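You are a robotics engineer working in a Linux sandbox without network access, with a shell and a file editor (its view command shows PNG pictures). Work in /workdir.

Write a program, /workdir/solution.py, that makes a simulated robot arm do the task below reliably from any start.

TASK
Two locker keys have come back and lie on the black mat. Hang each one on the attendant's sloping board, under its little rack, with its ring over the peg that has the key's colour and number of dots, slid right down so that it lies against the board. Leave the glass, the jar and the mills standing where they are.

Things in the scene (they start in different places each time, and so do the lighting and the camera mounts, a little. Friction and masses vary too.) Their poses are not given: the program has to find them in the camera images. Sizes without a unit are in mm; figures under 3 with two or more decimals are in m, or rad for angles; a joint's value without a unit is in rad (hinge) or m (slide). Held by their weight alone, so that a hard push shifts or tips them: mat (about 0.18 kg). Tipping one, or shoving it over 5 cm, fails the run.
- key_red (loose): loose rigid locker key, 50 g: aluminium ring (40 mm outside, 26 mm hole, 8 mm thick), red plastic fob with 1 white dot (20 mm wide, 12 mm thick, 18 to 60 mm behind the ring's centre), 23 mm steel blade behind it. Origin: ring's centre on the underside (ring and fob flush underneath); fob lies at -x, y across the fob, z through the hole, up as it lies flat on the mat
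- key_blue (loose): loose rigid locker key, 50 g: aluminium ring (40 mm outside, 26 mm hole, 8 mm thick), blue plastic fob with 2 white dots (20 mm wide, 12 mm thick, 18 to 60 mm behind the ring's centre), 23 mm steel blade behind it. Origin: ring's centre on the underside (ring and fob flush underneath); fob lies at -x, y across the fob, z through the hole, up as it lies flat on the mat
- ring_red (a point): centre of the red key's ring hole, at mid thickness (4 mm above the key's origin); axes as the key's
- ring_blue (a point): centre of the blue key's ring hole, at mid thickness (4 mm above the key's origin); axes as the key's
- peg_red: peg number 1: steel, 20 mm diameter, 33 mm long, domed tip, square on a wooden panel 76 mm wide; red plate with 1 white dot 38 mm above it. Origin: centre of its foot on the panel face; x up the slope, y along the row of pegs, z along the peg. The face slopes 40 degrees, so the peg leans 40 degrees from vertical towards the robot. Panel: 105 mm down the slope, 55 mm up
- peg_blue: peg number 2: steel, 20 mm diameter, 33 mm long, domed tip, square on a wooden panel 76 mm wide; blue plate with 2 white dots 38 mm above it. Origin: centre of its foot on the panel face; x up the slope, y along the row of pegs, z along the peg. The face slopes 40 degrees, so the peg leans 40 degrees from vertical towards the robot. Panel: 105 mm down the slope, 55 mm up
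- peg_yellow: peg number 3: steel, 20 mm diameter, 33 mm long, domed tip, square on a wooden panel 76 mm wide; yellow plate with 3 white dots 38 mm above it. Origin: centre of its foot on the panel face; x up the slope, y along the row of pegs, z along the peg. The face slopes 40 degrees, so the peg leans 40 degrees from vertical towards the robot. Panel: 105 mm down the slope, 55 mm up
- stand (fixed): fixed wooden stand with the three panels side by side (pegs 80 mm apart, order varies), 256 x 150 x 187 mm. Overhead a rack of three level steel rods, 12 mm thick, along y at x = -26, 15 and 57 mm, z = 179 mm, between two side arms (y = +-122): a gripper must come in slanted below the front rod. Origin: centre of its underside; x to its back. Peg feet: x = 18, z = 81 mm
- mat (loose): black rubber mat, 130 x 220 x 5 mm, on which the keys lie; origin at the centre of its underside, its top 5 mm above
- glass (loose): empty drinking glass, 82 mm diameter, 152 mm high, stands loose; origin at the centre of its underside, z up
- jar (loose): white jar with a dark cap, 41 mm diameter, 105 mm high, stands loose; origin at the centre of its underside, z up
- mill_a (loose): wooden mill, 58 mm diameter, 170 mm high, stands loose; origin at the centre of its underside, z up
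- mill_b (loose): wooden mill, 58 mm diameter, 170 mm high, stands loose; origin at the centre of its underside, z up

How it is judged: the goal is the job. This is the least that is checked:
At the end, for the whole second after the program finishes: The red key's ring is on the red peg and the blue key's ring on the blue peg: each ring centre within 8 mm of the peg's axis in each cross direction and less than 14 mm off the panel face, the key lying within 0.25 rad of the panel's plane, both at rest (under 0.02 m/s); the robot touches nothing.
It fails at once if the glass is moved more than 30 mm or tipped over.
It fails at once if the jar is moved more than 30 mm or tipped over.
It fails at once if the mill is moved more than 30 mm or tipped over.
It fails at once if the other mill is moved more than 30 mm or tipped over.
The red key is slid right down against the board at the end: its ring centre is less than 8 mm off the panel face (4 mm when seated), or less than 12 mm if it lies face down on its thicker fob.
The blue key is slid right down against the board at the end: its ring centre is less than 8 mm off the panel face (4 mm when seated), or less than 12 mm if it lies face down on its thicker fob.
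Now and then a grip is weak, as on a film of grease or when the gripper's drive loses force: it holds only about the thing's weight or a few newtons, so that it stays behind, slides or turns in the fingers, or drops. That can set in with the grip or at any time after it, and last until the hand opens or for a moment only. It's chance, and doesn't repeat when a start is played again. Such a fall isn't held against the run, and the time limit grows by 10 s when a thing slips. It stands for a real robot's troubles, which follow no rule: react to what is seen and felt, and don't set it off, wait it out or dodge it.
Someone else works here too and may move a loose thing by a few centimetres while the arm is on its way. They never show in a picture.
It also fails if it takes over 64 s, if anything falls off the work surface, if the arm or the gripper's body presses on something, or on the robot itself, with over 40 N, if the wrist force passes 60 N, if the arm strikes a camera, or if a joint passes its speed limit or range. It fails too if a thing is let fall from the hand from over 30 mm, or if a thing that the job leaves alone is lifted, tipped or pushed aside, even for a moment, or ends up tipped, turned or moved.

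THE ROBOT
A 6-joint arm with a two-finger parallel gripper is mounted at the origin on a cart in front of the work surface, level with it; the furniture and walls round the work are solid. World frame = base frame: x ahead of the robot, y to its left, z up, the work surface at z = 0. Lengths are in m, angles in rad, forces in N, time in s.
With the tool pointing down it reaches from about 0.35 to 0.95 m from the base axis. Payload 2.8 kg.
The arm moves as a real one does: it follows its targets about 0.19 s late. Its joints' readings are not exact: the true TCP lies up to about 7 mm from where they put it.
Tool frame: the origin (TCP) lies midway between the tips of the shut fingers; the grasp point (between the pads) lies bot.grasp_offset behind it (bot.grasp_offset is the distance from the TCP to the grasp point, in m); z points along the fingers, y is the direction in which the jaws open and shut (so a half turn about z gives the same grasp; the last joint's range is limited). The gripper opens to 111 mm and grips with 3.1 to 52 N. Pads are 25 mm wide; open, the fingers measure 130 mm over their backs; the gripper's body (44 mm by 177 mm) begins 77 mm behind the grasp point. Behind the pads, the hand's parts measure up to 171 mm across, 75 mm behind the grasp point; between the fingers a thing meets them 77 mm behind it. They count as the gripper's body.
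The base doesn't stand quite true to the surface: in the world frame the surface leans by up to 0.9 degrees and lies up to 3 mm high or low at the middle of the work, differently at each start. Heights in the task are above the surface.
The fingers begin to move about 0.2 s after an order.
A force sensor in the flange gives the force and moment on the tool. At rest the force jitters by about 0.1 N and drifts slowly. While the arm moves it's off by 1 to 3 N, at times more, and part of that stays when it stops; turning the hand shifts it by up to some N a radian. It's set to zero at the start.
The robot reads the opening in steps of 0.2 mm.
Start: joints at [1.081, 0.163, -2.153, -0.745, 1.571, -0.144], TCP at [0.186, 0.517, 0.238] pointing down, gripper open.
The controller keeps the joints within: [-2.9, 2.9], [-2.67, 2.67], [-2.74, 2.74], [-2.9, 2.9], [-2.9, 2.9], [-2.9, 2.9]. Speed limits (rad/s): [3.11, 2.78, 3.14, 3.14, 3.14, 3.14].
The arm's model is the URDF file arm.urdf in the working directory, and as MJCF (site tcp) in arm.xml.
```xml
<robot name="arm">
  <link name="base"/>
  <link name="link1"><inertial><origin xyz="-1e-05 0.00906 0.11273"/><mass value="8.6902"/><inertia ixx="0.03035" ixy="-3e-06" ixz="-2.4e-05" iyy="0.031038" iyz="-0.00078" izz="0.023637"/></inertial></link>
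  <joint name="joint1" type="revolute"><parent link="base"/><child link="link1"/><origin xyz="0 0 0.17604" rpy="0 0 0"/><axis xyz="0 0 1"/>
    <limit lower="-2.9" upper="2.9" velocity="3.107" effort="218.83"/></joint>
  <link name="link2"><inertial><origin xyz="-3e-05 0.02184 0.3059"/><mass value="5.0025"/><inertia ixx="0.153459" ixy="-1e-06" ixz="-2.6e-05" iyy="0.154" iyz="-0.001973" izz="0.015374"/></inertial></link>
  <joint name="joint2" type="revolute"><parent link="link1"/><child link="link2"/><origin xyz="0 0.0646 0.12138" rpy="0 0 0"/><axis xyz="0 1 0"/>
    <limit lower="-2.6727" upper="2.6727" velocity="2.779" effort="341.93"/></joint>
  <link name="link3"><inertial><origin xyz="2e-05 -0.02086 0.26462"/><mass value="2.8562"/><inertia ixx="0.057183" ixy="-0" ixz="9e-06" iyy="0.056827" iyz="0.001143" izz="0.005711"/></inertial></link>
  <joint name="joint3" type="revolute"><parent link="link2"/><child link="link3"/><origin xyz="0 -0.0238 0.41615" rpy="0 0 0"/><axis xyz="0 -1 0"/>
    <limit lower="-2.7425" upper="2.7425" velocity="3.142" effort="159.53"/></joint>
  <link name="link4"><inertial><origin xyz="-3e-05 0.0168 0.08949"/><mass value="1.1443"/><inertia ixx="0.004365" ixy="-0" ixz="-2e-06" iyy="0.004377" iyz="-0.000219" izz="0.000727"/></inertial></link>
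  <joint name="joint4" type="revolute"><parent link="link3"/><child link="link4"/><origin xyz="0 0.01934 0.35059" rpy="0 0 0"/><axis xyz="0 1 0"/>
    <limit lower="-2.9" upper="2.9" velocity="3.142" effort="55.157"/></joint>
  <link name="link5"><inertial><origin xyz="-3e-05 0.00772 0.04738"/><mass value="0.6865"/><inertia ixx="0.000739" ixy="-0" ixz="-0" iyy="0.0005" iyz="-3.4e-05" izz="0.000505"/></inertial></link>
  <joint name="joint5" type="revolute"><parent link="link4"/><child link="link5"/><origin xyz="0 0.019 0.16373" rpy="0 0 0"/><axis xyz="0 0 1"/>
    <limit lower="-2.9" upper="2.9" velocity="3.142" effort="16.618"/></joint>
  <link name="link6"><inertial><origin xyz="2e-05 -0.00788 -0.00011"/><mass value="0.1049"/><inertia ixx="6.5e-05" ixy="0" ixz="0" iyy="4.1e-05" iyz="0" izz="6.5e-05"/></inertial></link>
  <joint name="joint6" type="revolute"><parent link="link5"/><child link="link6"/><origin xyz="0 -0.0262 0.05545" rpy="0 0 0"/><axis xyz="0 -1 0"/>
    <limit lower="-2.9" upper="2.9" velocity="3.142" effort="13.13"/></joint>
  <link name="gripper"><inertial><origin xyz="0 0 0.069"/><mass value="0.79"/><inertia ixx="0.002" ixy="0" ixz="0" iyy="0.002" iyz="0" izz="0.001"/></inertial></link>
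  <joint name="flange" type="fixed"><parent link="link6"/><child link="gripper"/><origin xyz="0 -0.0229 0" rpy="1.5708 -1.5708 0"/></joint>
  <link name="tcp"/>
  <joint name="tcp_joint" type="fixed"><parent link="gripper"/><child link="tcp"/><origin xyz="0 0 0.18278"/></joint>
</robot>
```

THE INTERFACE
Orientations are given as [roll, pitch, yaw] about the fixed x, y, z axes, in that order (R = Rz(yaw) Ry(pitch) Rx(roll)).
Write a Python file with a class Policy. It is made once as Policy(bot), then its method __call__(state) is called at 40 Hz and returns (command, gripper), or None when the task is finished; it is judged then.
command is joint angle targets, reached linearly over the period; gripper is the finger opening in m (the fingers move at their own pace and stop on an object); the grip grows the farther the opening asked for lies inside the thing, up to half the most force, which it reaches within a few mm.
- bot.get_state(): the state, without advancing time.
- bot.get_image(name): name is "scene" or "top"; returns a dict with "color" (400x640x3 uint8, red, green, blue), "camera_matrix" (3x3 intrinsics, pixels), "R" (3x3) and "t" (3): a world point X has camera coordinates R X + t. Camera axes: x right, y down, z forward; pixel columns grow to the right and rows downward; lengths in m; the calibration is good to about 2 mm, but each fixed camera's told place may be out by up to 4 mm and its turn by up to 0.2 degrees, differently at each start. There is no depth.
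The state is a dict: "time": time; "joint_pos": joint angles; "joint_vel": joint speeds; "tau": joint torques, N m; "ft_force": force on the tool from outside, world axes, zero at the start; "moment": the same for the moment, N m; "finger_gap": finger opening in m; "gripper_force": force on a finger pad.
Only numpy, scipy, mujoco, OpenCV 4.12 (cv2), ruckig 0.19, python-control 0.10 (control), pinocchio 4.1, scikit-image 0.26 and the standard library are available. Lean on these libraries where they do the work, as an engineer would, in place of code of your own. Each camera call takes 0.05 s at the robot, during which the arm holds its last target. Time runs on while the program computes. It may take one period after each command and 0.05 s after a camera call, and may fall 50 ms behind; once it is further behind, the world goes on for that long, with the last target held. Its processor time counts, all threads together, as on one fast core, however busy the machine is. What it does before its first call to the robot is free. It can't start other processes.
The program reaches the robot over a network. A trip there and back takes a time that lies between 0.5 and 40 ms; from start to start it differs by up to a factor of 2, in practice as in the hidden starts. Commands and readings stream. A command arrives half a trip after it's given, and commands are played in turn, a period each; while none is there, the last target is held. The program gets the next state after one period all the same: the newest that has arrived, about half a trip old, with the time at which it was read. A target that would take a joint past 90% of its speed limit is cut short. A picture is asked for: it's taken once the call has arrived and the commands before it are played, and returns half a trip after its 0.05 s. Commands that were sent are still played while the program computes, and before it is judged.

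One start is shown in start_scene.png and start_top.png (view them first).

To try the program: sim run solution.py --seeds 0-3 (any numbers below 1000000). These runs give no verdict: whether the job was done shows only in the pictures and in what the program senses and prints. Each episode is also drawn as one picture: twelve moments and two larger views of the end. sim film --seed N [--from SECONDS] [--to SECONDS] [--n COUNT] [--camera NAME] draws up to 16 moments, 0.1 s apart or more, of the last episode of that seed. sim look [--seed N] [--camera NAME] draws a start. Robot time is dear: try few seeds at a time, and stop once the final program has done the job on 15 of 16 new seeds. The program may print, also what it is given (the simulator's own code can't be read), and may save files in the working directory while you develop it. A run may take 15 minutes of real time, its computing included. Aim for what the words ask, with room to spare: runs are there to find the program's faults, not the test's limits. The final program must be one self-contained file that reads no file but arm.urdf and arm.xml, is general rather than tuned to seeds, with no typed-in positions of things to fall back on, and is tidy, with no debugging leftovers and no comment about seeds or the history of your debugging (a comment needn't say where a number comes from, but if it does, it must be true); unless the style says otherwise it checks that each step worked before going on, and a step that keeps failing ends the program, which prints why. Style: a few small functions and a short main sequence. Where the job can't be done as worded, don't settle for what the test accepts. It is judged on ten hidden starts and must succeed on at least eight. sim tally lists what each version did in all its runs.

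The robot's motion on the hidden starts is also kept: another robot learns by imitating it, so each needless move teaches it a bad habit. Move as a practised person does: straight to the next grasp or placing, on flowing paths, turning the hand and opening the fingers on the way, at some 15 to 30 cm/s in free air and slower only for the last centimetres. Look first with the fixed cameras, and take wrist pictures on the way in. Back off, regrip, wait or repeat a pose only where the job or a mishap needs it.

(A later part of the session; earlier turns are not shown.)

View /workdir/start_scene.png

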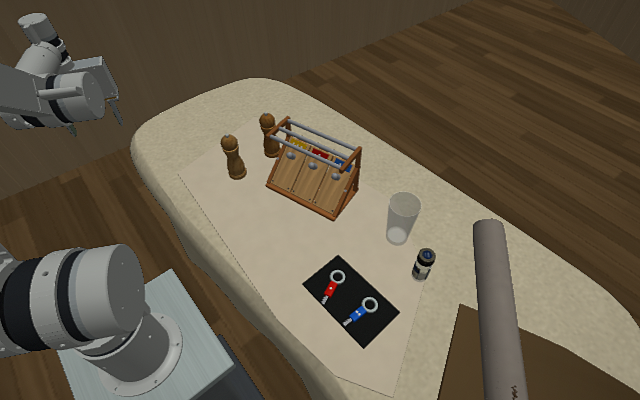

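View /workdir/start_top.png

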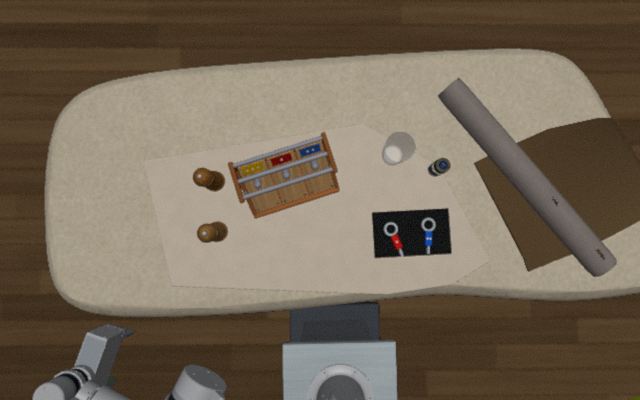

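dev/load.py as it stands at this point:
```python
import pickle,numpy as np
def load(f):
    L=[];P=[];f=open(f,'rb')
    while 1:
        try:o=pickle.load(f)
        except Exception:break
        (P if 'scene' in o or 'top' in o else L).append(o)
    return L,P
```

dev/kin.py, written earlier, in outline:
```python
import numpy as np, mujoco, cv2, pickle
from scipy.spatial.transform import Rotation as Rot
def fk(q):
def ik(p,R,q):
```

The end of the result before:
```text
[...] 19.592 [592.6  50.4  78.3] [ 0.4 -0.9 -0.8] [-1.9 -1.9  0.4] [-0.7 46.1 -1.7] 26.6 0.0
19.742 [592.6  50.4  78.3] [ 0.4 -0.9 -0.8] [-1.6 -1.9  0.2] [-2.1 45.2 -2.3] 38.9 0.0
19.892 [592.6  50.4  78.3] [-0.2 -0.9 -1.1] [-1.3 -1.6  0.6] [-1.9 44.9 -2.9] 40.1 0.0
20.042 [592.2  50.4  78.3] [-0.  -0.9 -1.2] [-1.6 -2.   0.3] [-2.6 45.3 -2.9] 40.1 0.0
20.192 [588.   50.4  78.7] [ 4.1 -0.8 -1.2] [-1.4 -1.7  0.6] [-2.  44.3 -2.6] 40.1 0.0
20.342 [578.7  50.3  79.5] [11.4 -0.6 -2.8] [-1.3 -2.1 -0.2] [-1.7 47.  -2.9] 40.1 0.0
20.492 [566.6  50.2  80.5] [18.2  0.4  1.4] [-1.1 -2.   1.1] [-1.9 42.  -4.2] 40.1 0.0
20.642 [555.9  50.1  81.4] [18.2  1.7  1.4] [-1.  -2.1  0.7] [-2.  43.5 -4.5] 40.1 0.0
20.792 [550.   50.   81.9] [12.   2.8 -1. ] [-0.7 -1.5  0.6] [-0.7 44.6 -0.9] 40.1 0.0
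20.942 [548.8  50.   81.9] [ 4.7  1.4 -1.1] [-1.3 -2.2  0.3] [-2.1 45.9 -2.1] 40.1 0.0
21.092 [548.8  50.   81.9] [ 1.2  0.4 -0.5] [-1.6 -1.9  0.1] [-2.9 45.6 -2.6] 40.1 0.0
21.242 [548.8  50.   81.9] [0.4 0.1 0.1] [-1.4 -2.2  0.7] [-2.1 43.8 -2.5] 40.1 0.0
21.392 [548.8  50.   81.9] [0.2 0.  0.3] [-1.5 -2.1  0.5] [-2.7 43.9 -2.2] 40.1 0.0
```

```bash
cd /workdir/dev; python - <<'E'
from load import *;from kin import *
import matplotlib;matplotlib.use('Agg');import matplotlib.pyplot as plt
L,P=load('../data/exp1.pkl')
rows=[]
for n in ('scene','top'):
    r=[]
    for p in P[1:]:
        c=p[n];X=p['x'][:3]+[.01,0,.01];u=c['camera_matrix']@(c['R']@X+c['t']);u=u[:2]/u[2]
        r.append(cv2.resize(cv2.getRectSubPix(c['color'],(80,80),tuple(map(float,np.round(u)+.5)))[...,::-1],None,fx=5,fy=5,interpolation=cv2.INTER_CUBIC))
    rows.append(r+[r[0]*0])
cv2.imwrite('/tmp/a.png',np.vstack([np.hstack(rows[j][i:i+5]) for i in (0,5) for j in (0,1)]))
t=np.array([l['time'] for l in L]);q=np.array([l['q'] for l in L]);qm=np.array([l['joint_pos'] for l in L]);tau=np.array([l['tau'] for l in L])
f,a=plt.subplots(6,2,figsize=(18,14))
for j in range(6):
    a[j,0].plot(t,(qm[:,j]-np.interp(t-.2,t,q[:,j]))*1e3);a[j,0].set_ylim(-15,15);a[j,0].grid();b=a[j,0].twinx();b.plot(t,np.gradient(q[:,j],t),'r',lw=.5);a[j,1].plot(t,tau[:,j])
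plt.tight_layout();plt.savefig('/tmp/b.png',dpi=90)
np.set_printoptions(precision=2,suppress=True,linewidth=170)
for l in L:
    if 9.15<l['time']<9.5: print(f"{l['time']:.3f}",l['x'][:3]*1e3,fk(l['joint_pos'])[0]*1e3,l['ft_force'],l['gripper_force'])
E
```

View /tmp/a.png

View /tmp/b.png

View /workdir/pics/film_14_7.png

```text
9.158 [ 465.  -153.     4.8] [ 464.77 -153.38    6.66] [-0.13 -1.71 -0.13] 0.0
9.183 [ 465.  -153.     4.6] [ 464.78 -153.38    6.46] [-0.05 -1.63 -0.18] 0.0
9.208 [ 465.  -153.     4.4] [ 464.79 -153.39    6.27] [-0.43 -1.63 -0.21] 0.0
9.233 [ 465.  -153.     4.2] [ 464.8  -153.4     6.07] [-0.42 -1.56 -0.06] 0.0
9.258 [ 465. -153.    4.] [ 464.81 -153.4     5.87] [-0.31 -1.98 -0.3 ] 0.0
9.283 [ 465.  -153.     3.8] [ 464.81 -153.4     5.67] [-0.06 -1.82 -0.05] 0.0
9.308 [ 465.  -153.     3.6] [ 464.83 -153.41    5.49] [-1.   -1.87  1.8 ] 1.0254709685705166
9.333 [ 465.   -153.      6.88] [ 464.89 -153.43    5.38] [-4.23 -0.73  7.64] 3.9579637702263426
9.358 [ 465.   -153.      6.88] [ 464.93 -153.45    5.31] [-7.95  0.56 13.44] 6.777108839809358
9.383 [ 465.   -153.      6.88] [ 464.99 -153.47    5.26] [-10.6    1.88  18.03] 8.99472054065427
9.408 [ 465.   -153.      6.88] [ 465.03 -153.49    5.21] [-13.25   2.88  22.55] 11.186338296392933
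9.433 [ 465.   -153.      6.88] [ 465.05 -153.5     5.17] [-14.55   2.96  24.4 ] 12.33559759624768
9.458 [ 465.   -153.      6.88] [ 465.06 -153.5     5.17] [-13.73   2.73  23.69] 11.85214619647013
9.483 [ 465.   -153.      6.88] [ 465.06 -153.51    5.17] [-13.77   2.92  23.99] 11.850403019052465
```

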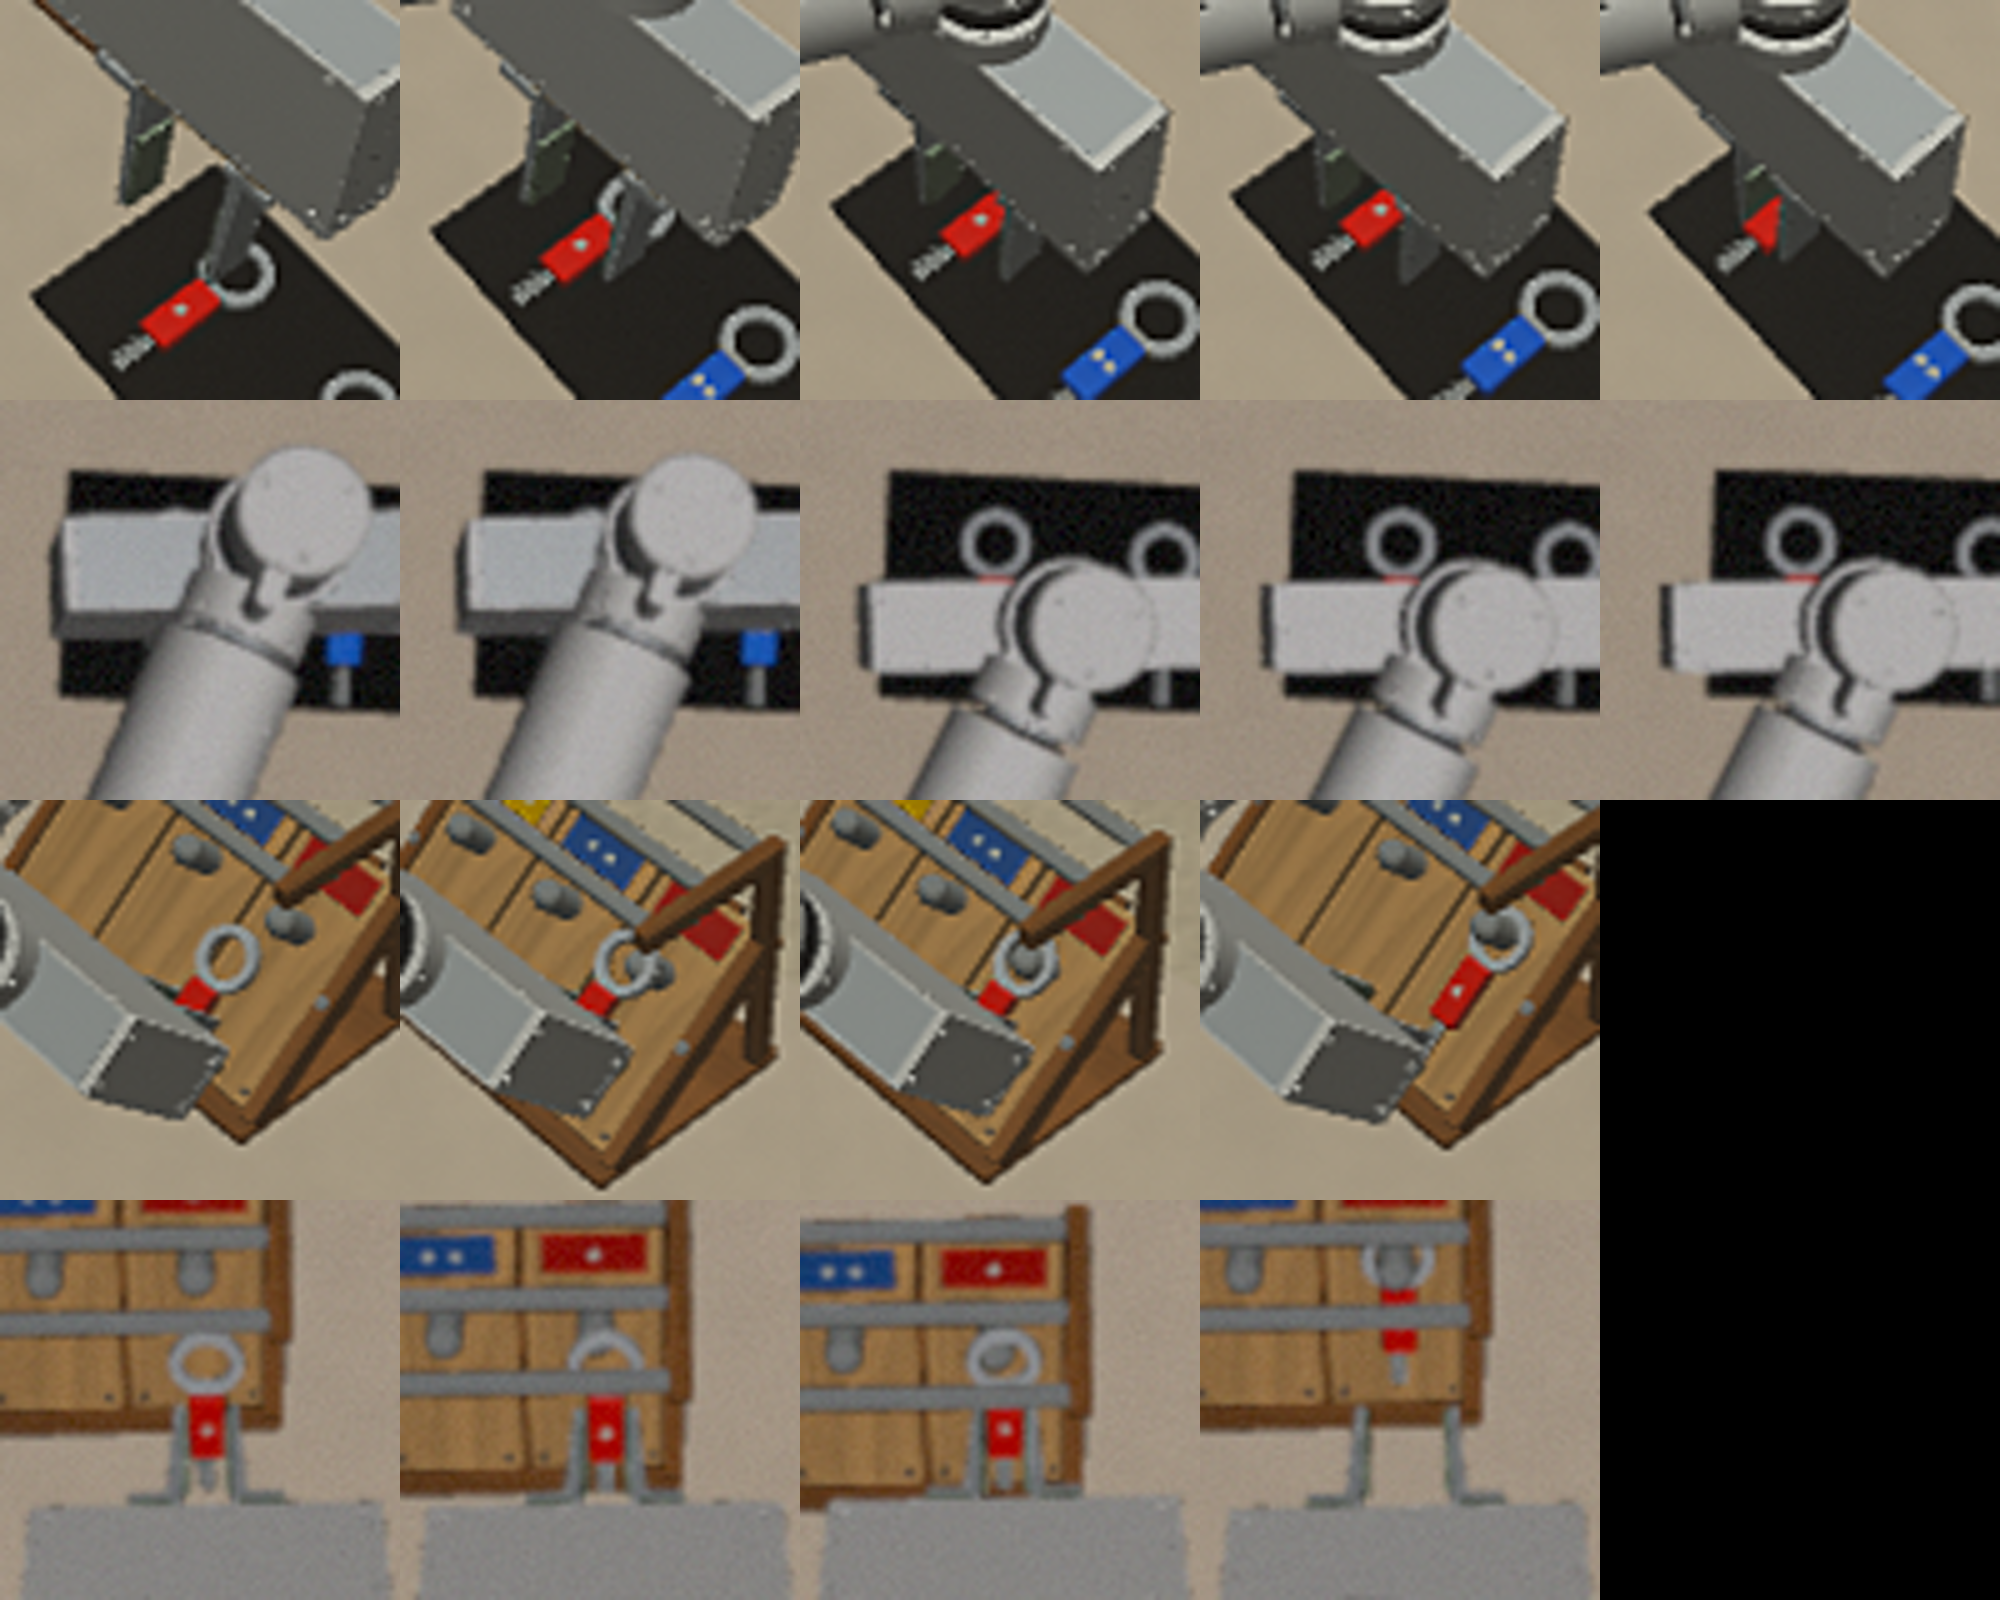

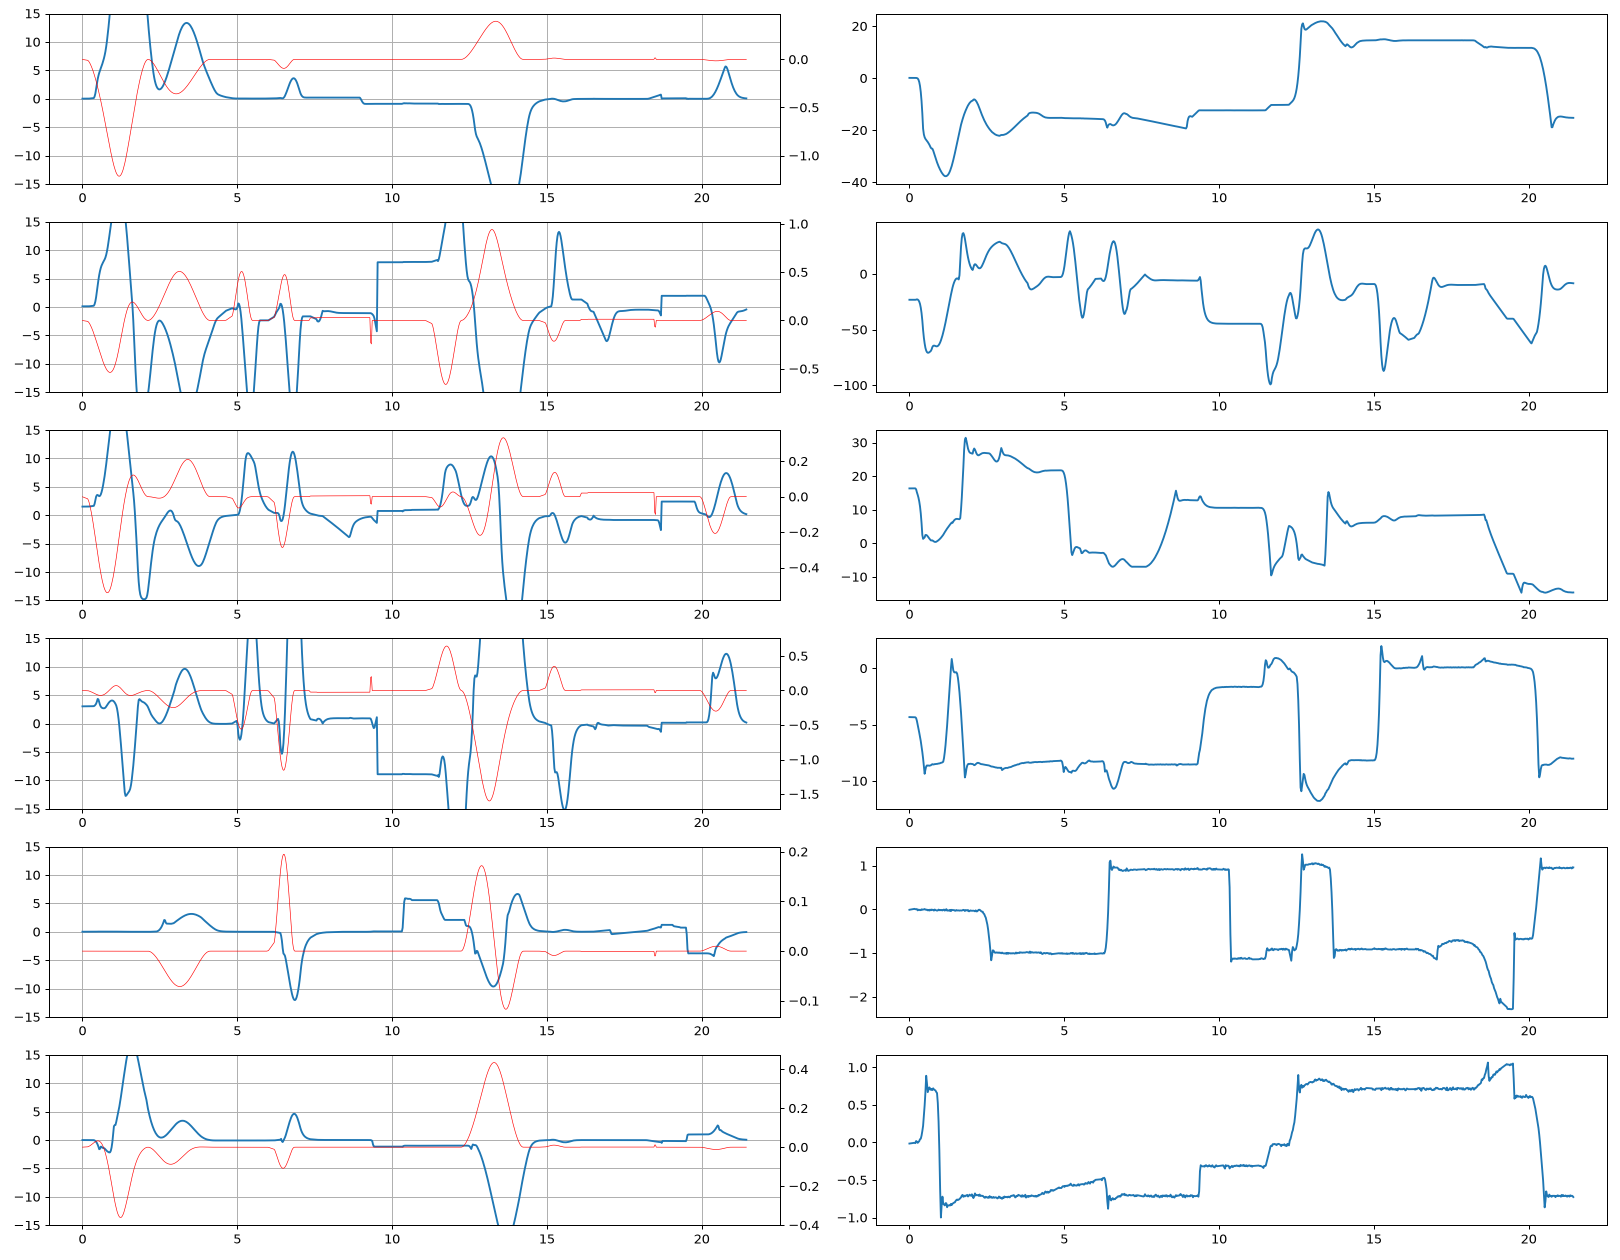

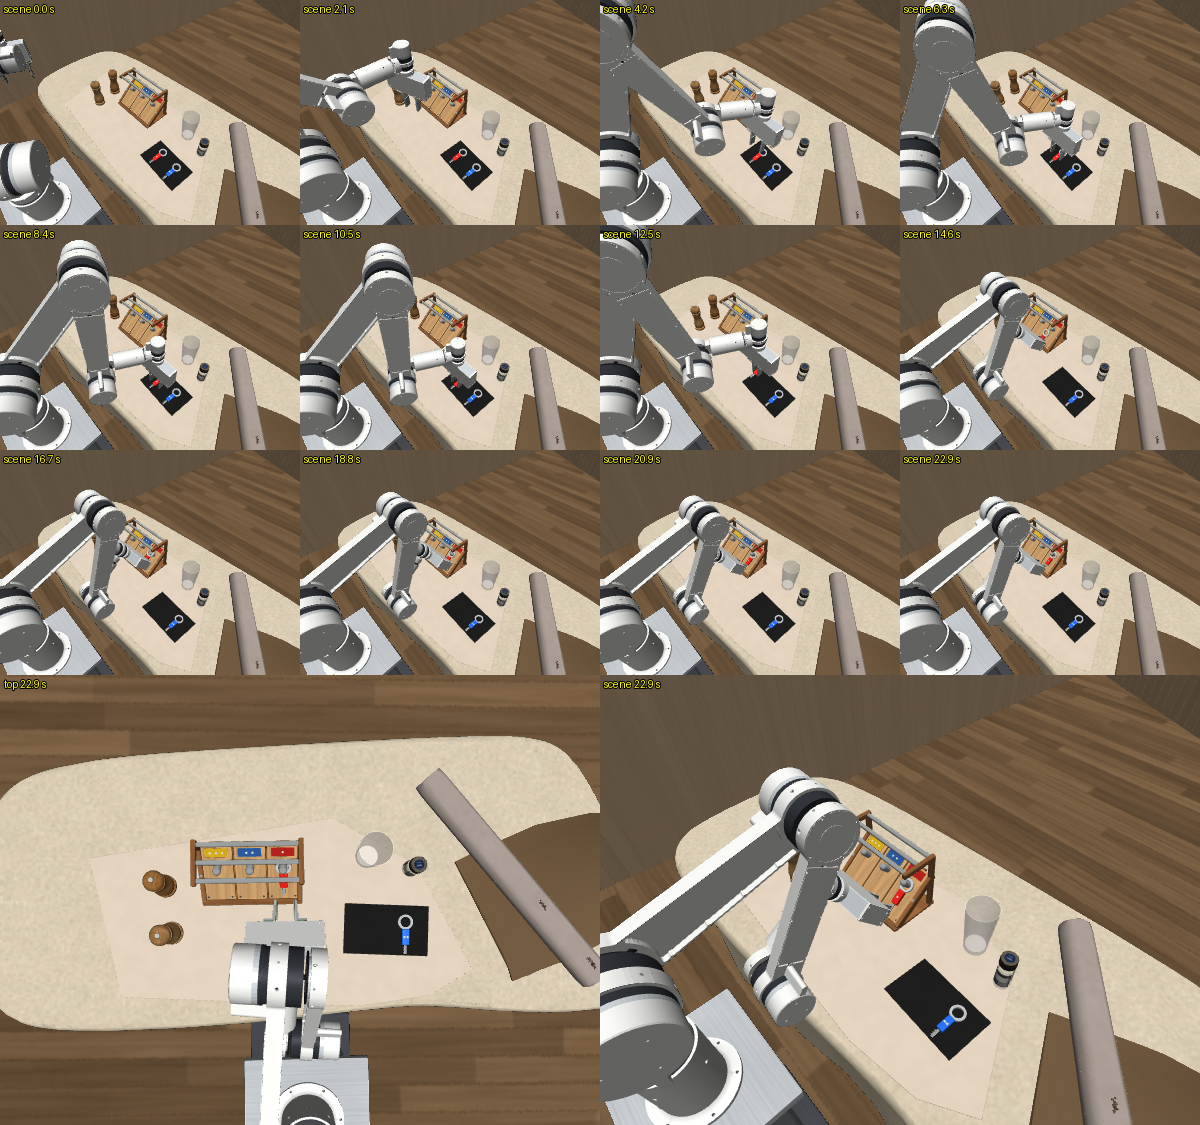

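```bash
cd /workdir/dev; python - <<'E'
from load import *;from kin import *
from scipy.signal import lfilter
np.set_printoptions(precision=3,suppress=True,linewidth=170)
L,P=load('../data/exp1.pkl')
t=np.array([l['time'] for l in L]);q=np.array([l['q'] for l in L]);qm=np.array([l['joint_pos'] for l in L]);tau=np.array([l['tau'] for l in L]);v=np.array([l['joint_vel'] for l in L])
G=[]
for a in qm:
    d.qpos[:]=a;d.qvel[:]=0;mujoco.mj_forward(m,d);G.append(d.qfrc_bias.copy())
G=np.array(G);r=tau-G;acc=np.gradient(v,t,axis=0)
for j in range(6):
    k=abs(v[:,j])>.01;A=np.c_[np.sign(v[:,j]),v[:,j],acc[:,j],np.ones(len(t))][k];print(j,np.linalg.lstsq(A,r[k,j],rcond=None)[0])
for l,rr in zip(L,r):
    if 9.25<l['time']<9.9: print(f"{l['time']:.3f}",(l['q']-l['joint_pos'])*1e3,rr)
for l,rr in zip(L,r):
    if 16.2<l['time']<17.3: print(f"{l['time']:.3f}",(l['q']-l['joint_pos'])*1e3,rr)
u=np.array([.766,0,.643]);n=np.array([-.643,0,.766])
for px,py,yaw in [(.58,0,.2),(.58,0,-.1),(.58,.1,0),(.58,.2,.35),(.61,0,.35),(.64,.08,0),(.69,0,.35)]:
    Z=Rot.from_euler('z',yaw).as_matrix();R=Rot.from_euler('ZY',[yaw,-.7]).as_matrix()@np.diag([1,-1,-1]);o=[]
    for a,b in [(-.084,.046),(-.074,.05),(-.074,.06),(-.039,.045),(-.039,0)]:
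        qq=ik(np.array([px,py,.081])+Z@(a*u+b*n),R,q0);o+=[qq[3],d.xpos[3][2]]
    print(px,py,yaw,np.array(o))
for p in P[1:]: print([np.median(p[n]['color'][20:60,300:400].astype(float)-P[0][n]['color'][20:60,300:400]) for n in ('scene','top')],end=' ')
E
```

```text
0 [14.867 13.563  6.757 -0.273]
1 [23.07  20.969 19.186 -0.09 ]
2 [10.331  7.495  2.614 -0.154]
3 [ 4.067  1.909  0.322 -0.063]
4 [ 0.859  1.086  0.214 -0.06 ]
5 [0.713 0.241 0.097 0.002]
9.258 [ 0.912  7.004  1.313 -5.797  0.004 -0.002] [-13.407  23.812  10.128  -4.204   0.925  -0.714]
9.283 [ 0.914  7.003  1.307 -5.791  0.004 -0.001] [-13.122  23.797  10.135  -4.175   0.939  -0.712]
9.308 [ 0.913  7.009  1.298 -5.734 -0.013  0.009] [-12.844  23.835  10.14   -4.115   0.949  -0.705]
9.333 [ 0.909 -5.821 -0.876  5.251 -0.03   0.055] [-12.535  24.521  10.464  -3.607   0.917  -0.722]
9.358 [ 0.906 -6.458 -0.828  6.366 -0.035  0.145] [-12.351  25.688  11.073  -3.16    0.913  -0.649]
9.383 [ 0.901 -7.046 -0.794  7.446 -0.054  0.758] [-12.358  27.11   11.377  -2.88    0.92   -0.383]
9.408 [ 0.902 -7.572 -0.751  8.42  -0.066  1.125] [-12.344  23.733  11.334  -2.415   0.912  -0.303]
9.433 [ 0.901 -7.869 -0.746  8.929 -0.068  1.162] [-12.338  16.106  10.729  -1.94    0.913  -0.316]
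9.458 [ 0.899 -7.874 -0.754  8.931 -0.057  1.159] [-12.355   9.754  10.192  -1.438   0.915  -0.317]
9.483 [ 0.9   -7.875 -0.754  8.934 -0.057  1.159] [-12.357   3.707   9.767  -0.79    0.929  -0.318]
9.508 [ 0.902 -7.872 -0.754  8.932 -0.06   1.159] [-12.362  -0.778   9.422  -0.185   0.93   -0.315]
9.533 [ 0.901 -7.872 -0.754  8.931 -0.058  1.157] [-12.36   -4.17    9.122   0.329   0.93   -0.322]
9.558 [ 0.898 -7.872 -0.754  8.932 -0.057  1.161] [-12.361  -6.709   8.882   0.773   0.922  -0.305]
9.583 [ 0.901 -7.871 -0.754  8.933 -0.058  1.157] [-12.362  -8.62    8.713   1.138   0.918  -0.303]
9.608 [ 0.9   -7.873 -0.753  8.931 -0.058  1.16 ] [-12.349 -10.087   8.529   1.464   0.91   -0.314]
9.633 [ 0.902 -7.871 -0.755  8.932 -0.058  1.161] [-12.36  -11.199   8.42    1.683   0.939  -0.32 ]
9.658 [ 0.903 -7.874 -0.755  8.931 -0.059  1.159] [-12.366 -12.056   8.313   1.905   0.936  -0.313]
9.683 [ 0.9   -7.872 -0.753  8.933 -0.059  1.158] [-12.373 -12.673   8.239   2.069   0.943  -0.303]
9.708 [ 0.901 -7.875 -0.756  8.933 -0.059  1.16 ] [-12.355 -13.192   8.174   2.199   0.943  -0.312]
9.733 [ 0.901 -7.874 -0.756  8.932 -0.059  1.156] [-12.357 -13.559   8.14    2.308   0.935  -0.319]
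9.758 [ 0.9   -7.873 -0.753  8.932 -0.057  1.158] [-12.359 -13.846   8.098   2.399   0.915  -0.32 ]
9.783 [ 0.9   -7.87  -0.754  8.93  -0.058  1.161] [-12.365 -14.074   8.055   2.452   0.911  -0.303]
9.808 [ 0.901 -7.872 -0.753  8.934 -0.058  1.16 ] [-12.356 -14.265   8.056   2.49    0.927  -0.319]
9.833 [ 0.897 -7.872 -0.754  8.93  -0.058  1.159] [-12.365 -14.392   8.023   2.542   0.91   -0.328]
9.858 [ 0.898 -7.873 -0.753  8.932 -0.058  1.159] [-12.365 -14.493   8.002   2.572   0.927  -0.333]
9.883 [ 0.9   -7.871 -0.755  8.931 -0.057  1.16 ] [-12.351 -14.585   7.99    2.601   0.911  -0.31 ]
16.308 [ 0.051 -0.141  1.174  0.522 -0.027  0.03 ] [ 14.546 -24.483  10.1     3.949  -0.947   0.711]
16.333 [ 0.069  0.457  1.733  0.762 -0.039  0.048] [ 14.543 -23.409  10.077   3.967  -0.946   0.703]
16.358 [ 0.086  1.038  2.282  1.011 -0.054  0.061] [ 14.553 -22.532  10.13    3.969  -0.928   0.716]
16.383 [ 0.11   1.577  2.821  1.255 -0.066  0.076] [ 14.553 -21.763  10.264   3.999  -0.948   0.708]
16.408 [ 0.124  2.052  3.31   1.499 -0.08   0.091] [ 14.546 -21.227  10.352   4.054  -0.934   0.721]
16.433 [ 0.135  2.446  3.732  1.746 -0.093  0.098] [ 14.549 -20.917  10.419   4.152  -0.934   0.724]
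16.458 [ 0.15   2.765  4.083  1.984 -0.105  0.109] [ 14.564 -20.099  10.431   4.267  -0.968   0.726]
16.483 [ 0.162  3.089  4.363  2.231 -0.12   0.118] [ 14.565 -18.595  10.396   4.41   -0.955   0.71 ]
16.508 [ 0.168  3.407  4.58   2.474 -0.13   0.12 ] [ 14.58  -16.926  10.381   4.595  -0.969   0.72 ]
16.533 [ 0.178  3.724  4.748  2.721 -0.144  0.128] [ 14.555 -15.097  10.336   4.779  -0.959   0.688]
16.558 [ 0.178  4.043  4.876  2.964 -0.157  0.131] [ 14.575 -13.09   10.314   4.988  -0.968   0.723]
16.583 [ 0.18   4.362  4.972  2.743 -0.171  0.137] [ 14.539 -10.961  10.288   4.272  -0.976   0.723]
16.608 [ 0.182  4.678  5.051  2.208 -0.183  0.136] [14.533 -8.645 10.265  3.857 -0.999  0.728]
16.633 [ 0.185  4.995  5.109  1.892 -0.195  0.138] [14.563 -6.184 10.253  3.778 -0.986  0.715]
16.658 [ 0.186  5.314  5.152  1.834 -0.208  0.142] [14.542 -3.583 10.221  3.885 -0.991  0.705]
16.683 [ 0.19   5.632  5.185  1.907 -0.221  0.14 ] [14.561 -0.833 10.212  3.971 -1.013  0.698]
16.708 [ 0.19   5.953  5.216  2.01  -0.235  0.143] [14.551  2.095 10.208  4.    -1.029  0.719]
16.733 [ 0.187  6.27   5.24   2.08  -0.249  0.143] [14.546  5.142 10.224  4.011 -1.021  0.716]
16.758 [ 0.189  6.588  5.258  2.122 -0.262  0.144] [14.556  8.349 10.205  3.999 -1.034  0.707]
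16.783 [ 0.188  6.903  5.275  2.148 -0.273  0.145] [14.539 11.721 10.218  3.986 -1.048  0.719]
16.808 [ 0.189  7.223  5.288  2.163 -0.287  0.144] [14.545 15.234 10.21   3.99  -1.049  0.714]
16.833 [ 0.189  7.542  5.298  2.184 -0.298  0.146] [14.547 18.95  10.193  3.994 -1.058  0.722]
16.858 [ 0.188  7.86   5.307  2.199 -0.311  0.145] [14.566 22.769 10.206  3.991 -1.079  0.707]
16.883 [ 0.187  8.179  5.313  2.214 -0.326  0.145] [14.555 26.751 10.216  3.996 -1.094  0.697]
16.908 [ 0.186  8.469  5.316  2.246 -0.339  0.145] [14.56  29.271 10.18   4.021 -1.089  0.699]
16.933 [ 0.187  8.561  5.314  2.292 -0.352  0.146] [14.547 29.722 10.164  4.056 -1.136  0.708]
16.958 [ 0.184  8.461  5.312  2.322 -0.365  0.144] [14.533 29.315 10.151  4.047 -1.146  0.703]
16.983 [ 0.184  8.182  5.313  2.328 -0.377  0.144] [14.553 28.293 10.154  4.034 -1.147  0.718]
17.008 [ 0.186  7.754  5.317  2.317 -0.39   0.146] [14.539 27.002 10.143  4.025 -1.166  0.73 ]
17.033 [ 0.187  7.232  5.323  2.297 -0.401  0.145] [14.542 25.635 10.162  4.008 -1.177  0.72 ]
17.058 [ 0.183  6.659  5.333  2.283 -0.125  0.146] [14.509 24.353 10.193  4.01  -0.966  0.726]
17.083 [0.186 6.078 5.34  2.268 0.27  0.143] [14.56  23.259 10.198  3.98  -0.862  0.716]
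17.108 [0.19  5.522 5.347 2.26  0.311 0.145] [14.552 22.431 10.205  3.975 -0.888  0.71 ]
17.133 [0.189 5.014 5.355 2.259 0.297 0.145] [14.552 21.846 10.224  3.977 -0.88   0.71 ]
17.158 [0.191 4.571 5.358 2.263 0.285 0.143] [14.555 21.52  10.23   3.96  -0.867  0.715]
17.183 [0.188 4.201 5.358 2.266 0.271 0.143] [14.562 21.43  10.23   3.976 -0.854  0.707]
17.208 [0.19  3.909 5.363 2.276 0.26  0.143] [14.539 21.5   10.217  3.97  -0.817  0.708]
17.233 [0.188 3.684 5.365 2.284 0.247 0.143] [14.545 21.697 10.217  3.962 -0.823  0.725]
17.258 [0.19  3.52  5.362 2.295 0.234 0.144] [14.556 21.983 10.21   3.964 -0.821  0.725]
17.283 [0.192 3.409 5.363 2.303 0.22  0.142] [14.561 22.273 10.212  3.988 -0.802  0.725]
0.58 0 0.2 [-3.004  0.353 -2.974  0.37  -2.996  0.372 -2.821  0.424 -2.751  0.403]
0.58 0 -0.1 [-3.072  0.342 -3.043  0.359 -3.068  0.36  -2.886  0.413 -2.804  0.394]
0.58 0.1 0 [-3.014  0.356 -2.985  0.373 -3.007  0.375 -2.835  0.423 -2.761  0.401]
0.58 0.2 0.35 [-2.922  0.377 -2.891  0.393 -2.911  0.396 -2.742  0.439 -2.675  0.415]
0.61 0 0.35 [-2.742  0.41  -2.713  0.425 -2.723  0.431 -2.589  0.465 -2.556  0.435]
0.64 0.08 0 [-2.788  0.403 -2.758  0.418 -2.774  0.423 -2.622  0.456 -2.566  0.427]
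0.69 0 0.35 [-2.455  0.455 -2.428  0.467 -2.432  0.474 -2.324  0.492 -2.304  0.457]
[np.float64(3.0), np.float64(-3.0)] [np.float64(3.0), np.float64(-3.0)] [np.float64(4.0), np.float64(-3.0)] [np.float64(4.0), np.float64(-3.0)] [np.float64(4.0), np.float64(-3.0)] [np.float64(2.0), np.float64(0.0)] [np.float64(3.0), np.float64(1.0)] [np.float64(3.0), np.float64(1.0)] [np.float64(2.0), np.float64(0.0)]
```

```bash
cd /workdir/dev; python - <<'E'
from load import *;from kin import *
import scipy;print(scipy.__version__)
# rectify the board onto its own plane to measure plate and panel outlines
out=[]
for i,(x,y,yaw) in {7:(.669,.132,.012),9:(.692,.096,.245),3:(.632,.083,.165),6:(.666,.092,.07)}.items():
    D=pickle.load(open(f'../data/start{i}.pkl','rb'));row=[]
    for n in ('top','scene'):
        c=D[n];R=Rot.from_euler('ZY',[yaw,-np.radians(40)]).as_matrix();o=np.array([x,y,.1054])-.038*R[:,0]
        U,Y=np.mgrid[80:-130:-.4,150:-150:-.4]/1e3;X=o+U[...,None]*R[:,0]+Y[...,None]*R[:,1]
        p=(X@c['R'].T+c['t'])@c['camera_matrix'].T;p=(p[...,:2]/p[...,2:]).astype('f4')
        im=cv2.remap(c['color'][...,::-1].copy(),p[...,0],p[...,1],cv2.INTER_CUBIC)
        im[::50,::5]=255;im[::5,25::50]=255;row.append(im)
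    out.append(np.hstack(row))
cv2.imwrite('/tmp/a.png',np.vstack(out[:3]))
for i in range(12):
    D=pickle.load(open(f'../data/start{i}.pkl','rb'));s=''
    for n in('top','scene'):
      h=cv2.cvtColor(D[n]['color'],cv2.COLOR_RGB2HSV).astype(int)
      for mk in (((h[...,0]<6)|(h[...,0]>172)),(abs(h[...,0]-108)<10),(abs(h[...,0]-25)<5)):
        mk=cv2.erode((mk&(h[...,1]>(150 if len(s.split('|'))%3==0 else 110))&(h[...,2]>80)).astype('u1'),np.ones((2,2)))>0;s+=str(np.median(h[mk],0).astype(int))+str(mk.sum())+'|'
    print(i,s)
E
```

View /tmp/a.png

```text
1.16.1
0 [  2 243 108]168|[108 209 103]135|[ 22 255 161]100|[  2 201 147]154|[110 171 133]94|[ 23 255 165]42|
1 [  2 245 107]152|[108 203  99]126|[ 22 255 158]104|[  1 255 159]114|[107 232 136]123|[ 23 255 168]43|
2 [  2 241 120]156|[109 211  96]117|[ 22 255 147]75|[  2 246 123]115|[108 216 136]99|[ 22 255 140]30|
3 [  1 226 114]158|[108 199 102]119|[ 22 255 140]73|[  1 253 127]132|[107 221 105]144|[ 22 255 136]64|
4 [  1 235 128]179|[107 211 109]151|[ 23 255 144]102|[  2 218 169]127|[109 198 153]112|[ 24 255 149]39|
5 [  2 222 110]160|[108 203 115]141|[ 23 255 161]108|[  2 255 158]184|[108 230 146]139|[ 24 255 166]52|
6 [  2 187 107]153|[111 168 144]91|[ 23 226 138]89|[  2 213 115]158|[110 188 132]74|[ 23 255 132]59|
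7 [  1 229 133]191|[108 211 113]154|[ 23 255 153]108|[  2 224 177]125|[109 203 160]138|[ 23 255 152]58|
8 [  2 231 128]159|[108 202  94]121|[ 21 255 177]71|[  2 210 170]128|[110 177 137]98|[ 22 255 189]37|
9 [  2 237 114]167|[109 202  99]140|[ 23 255 144]94|[  1 236 160]139|[108 219 147]110|[ 23 255 151]35|
10 [  2 196 120]159|[110 162 118]137|[ 22 255 176]89|[  3 207 134]181|[110 164 131]106|[ 23 255 178]62|
11 [  2 243 100]147|[109 228 151]60|[ 22 255 113]88|[  1 239 128]86|[108 230 136]77|[ 23 255 110]35|
```

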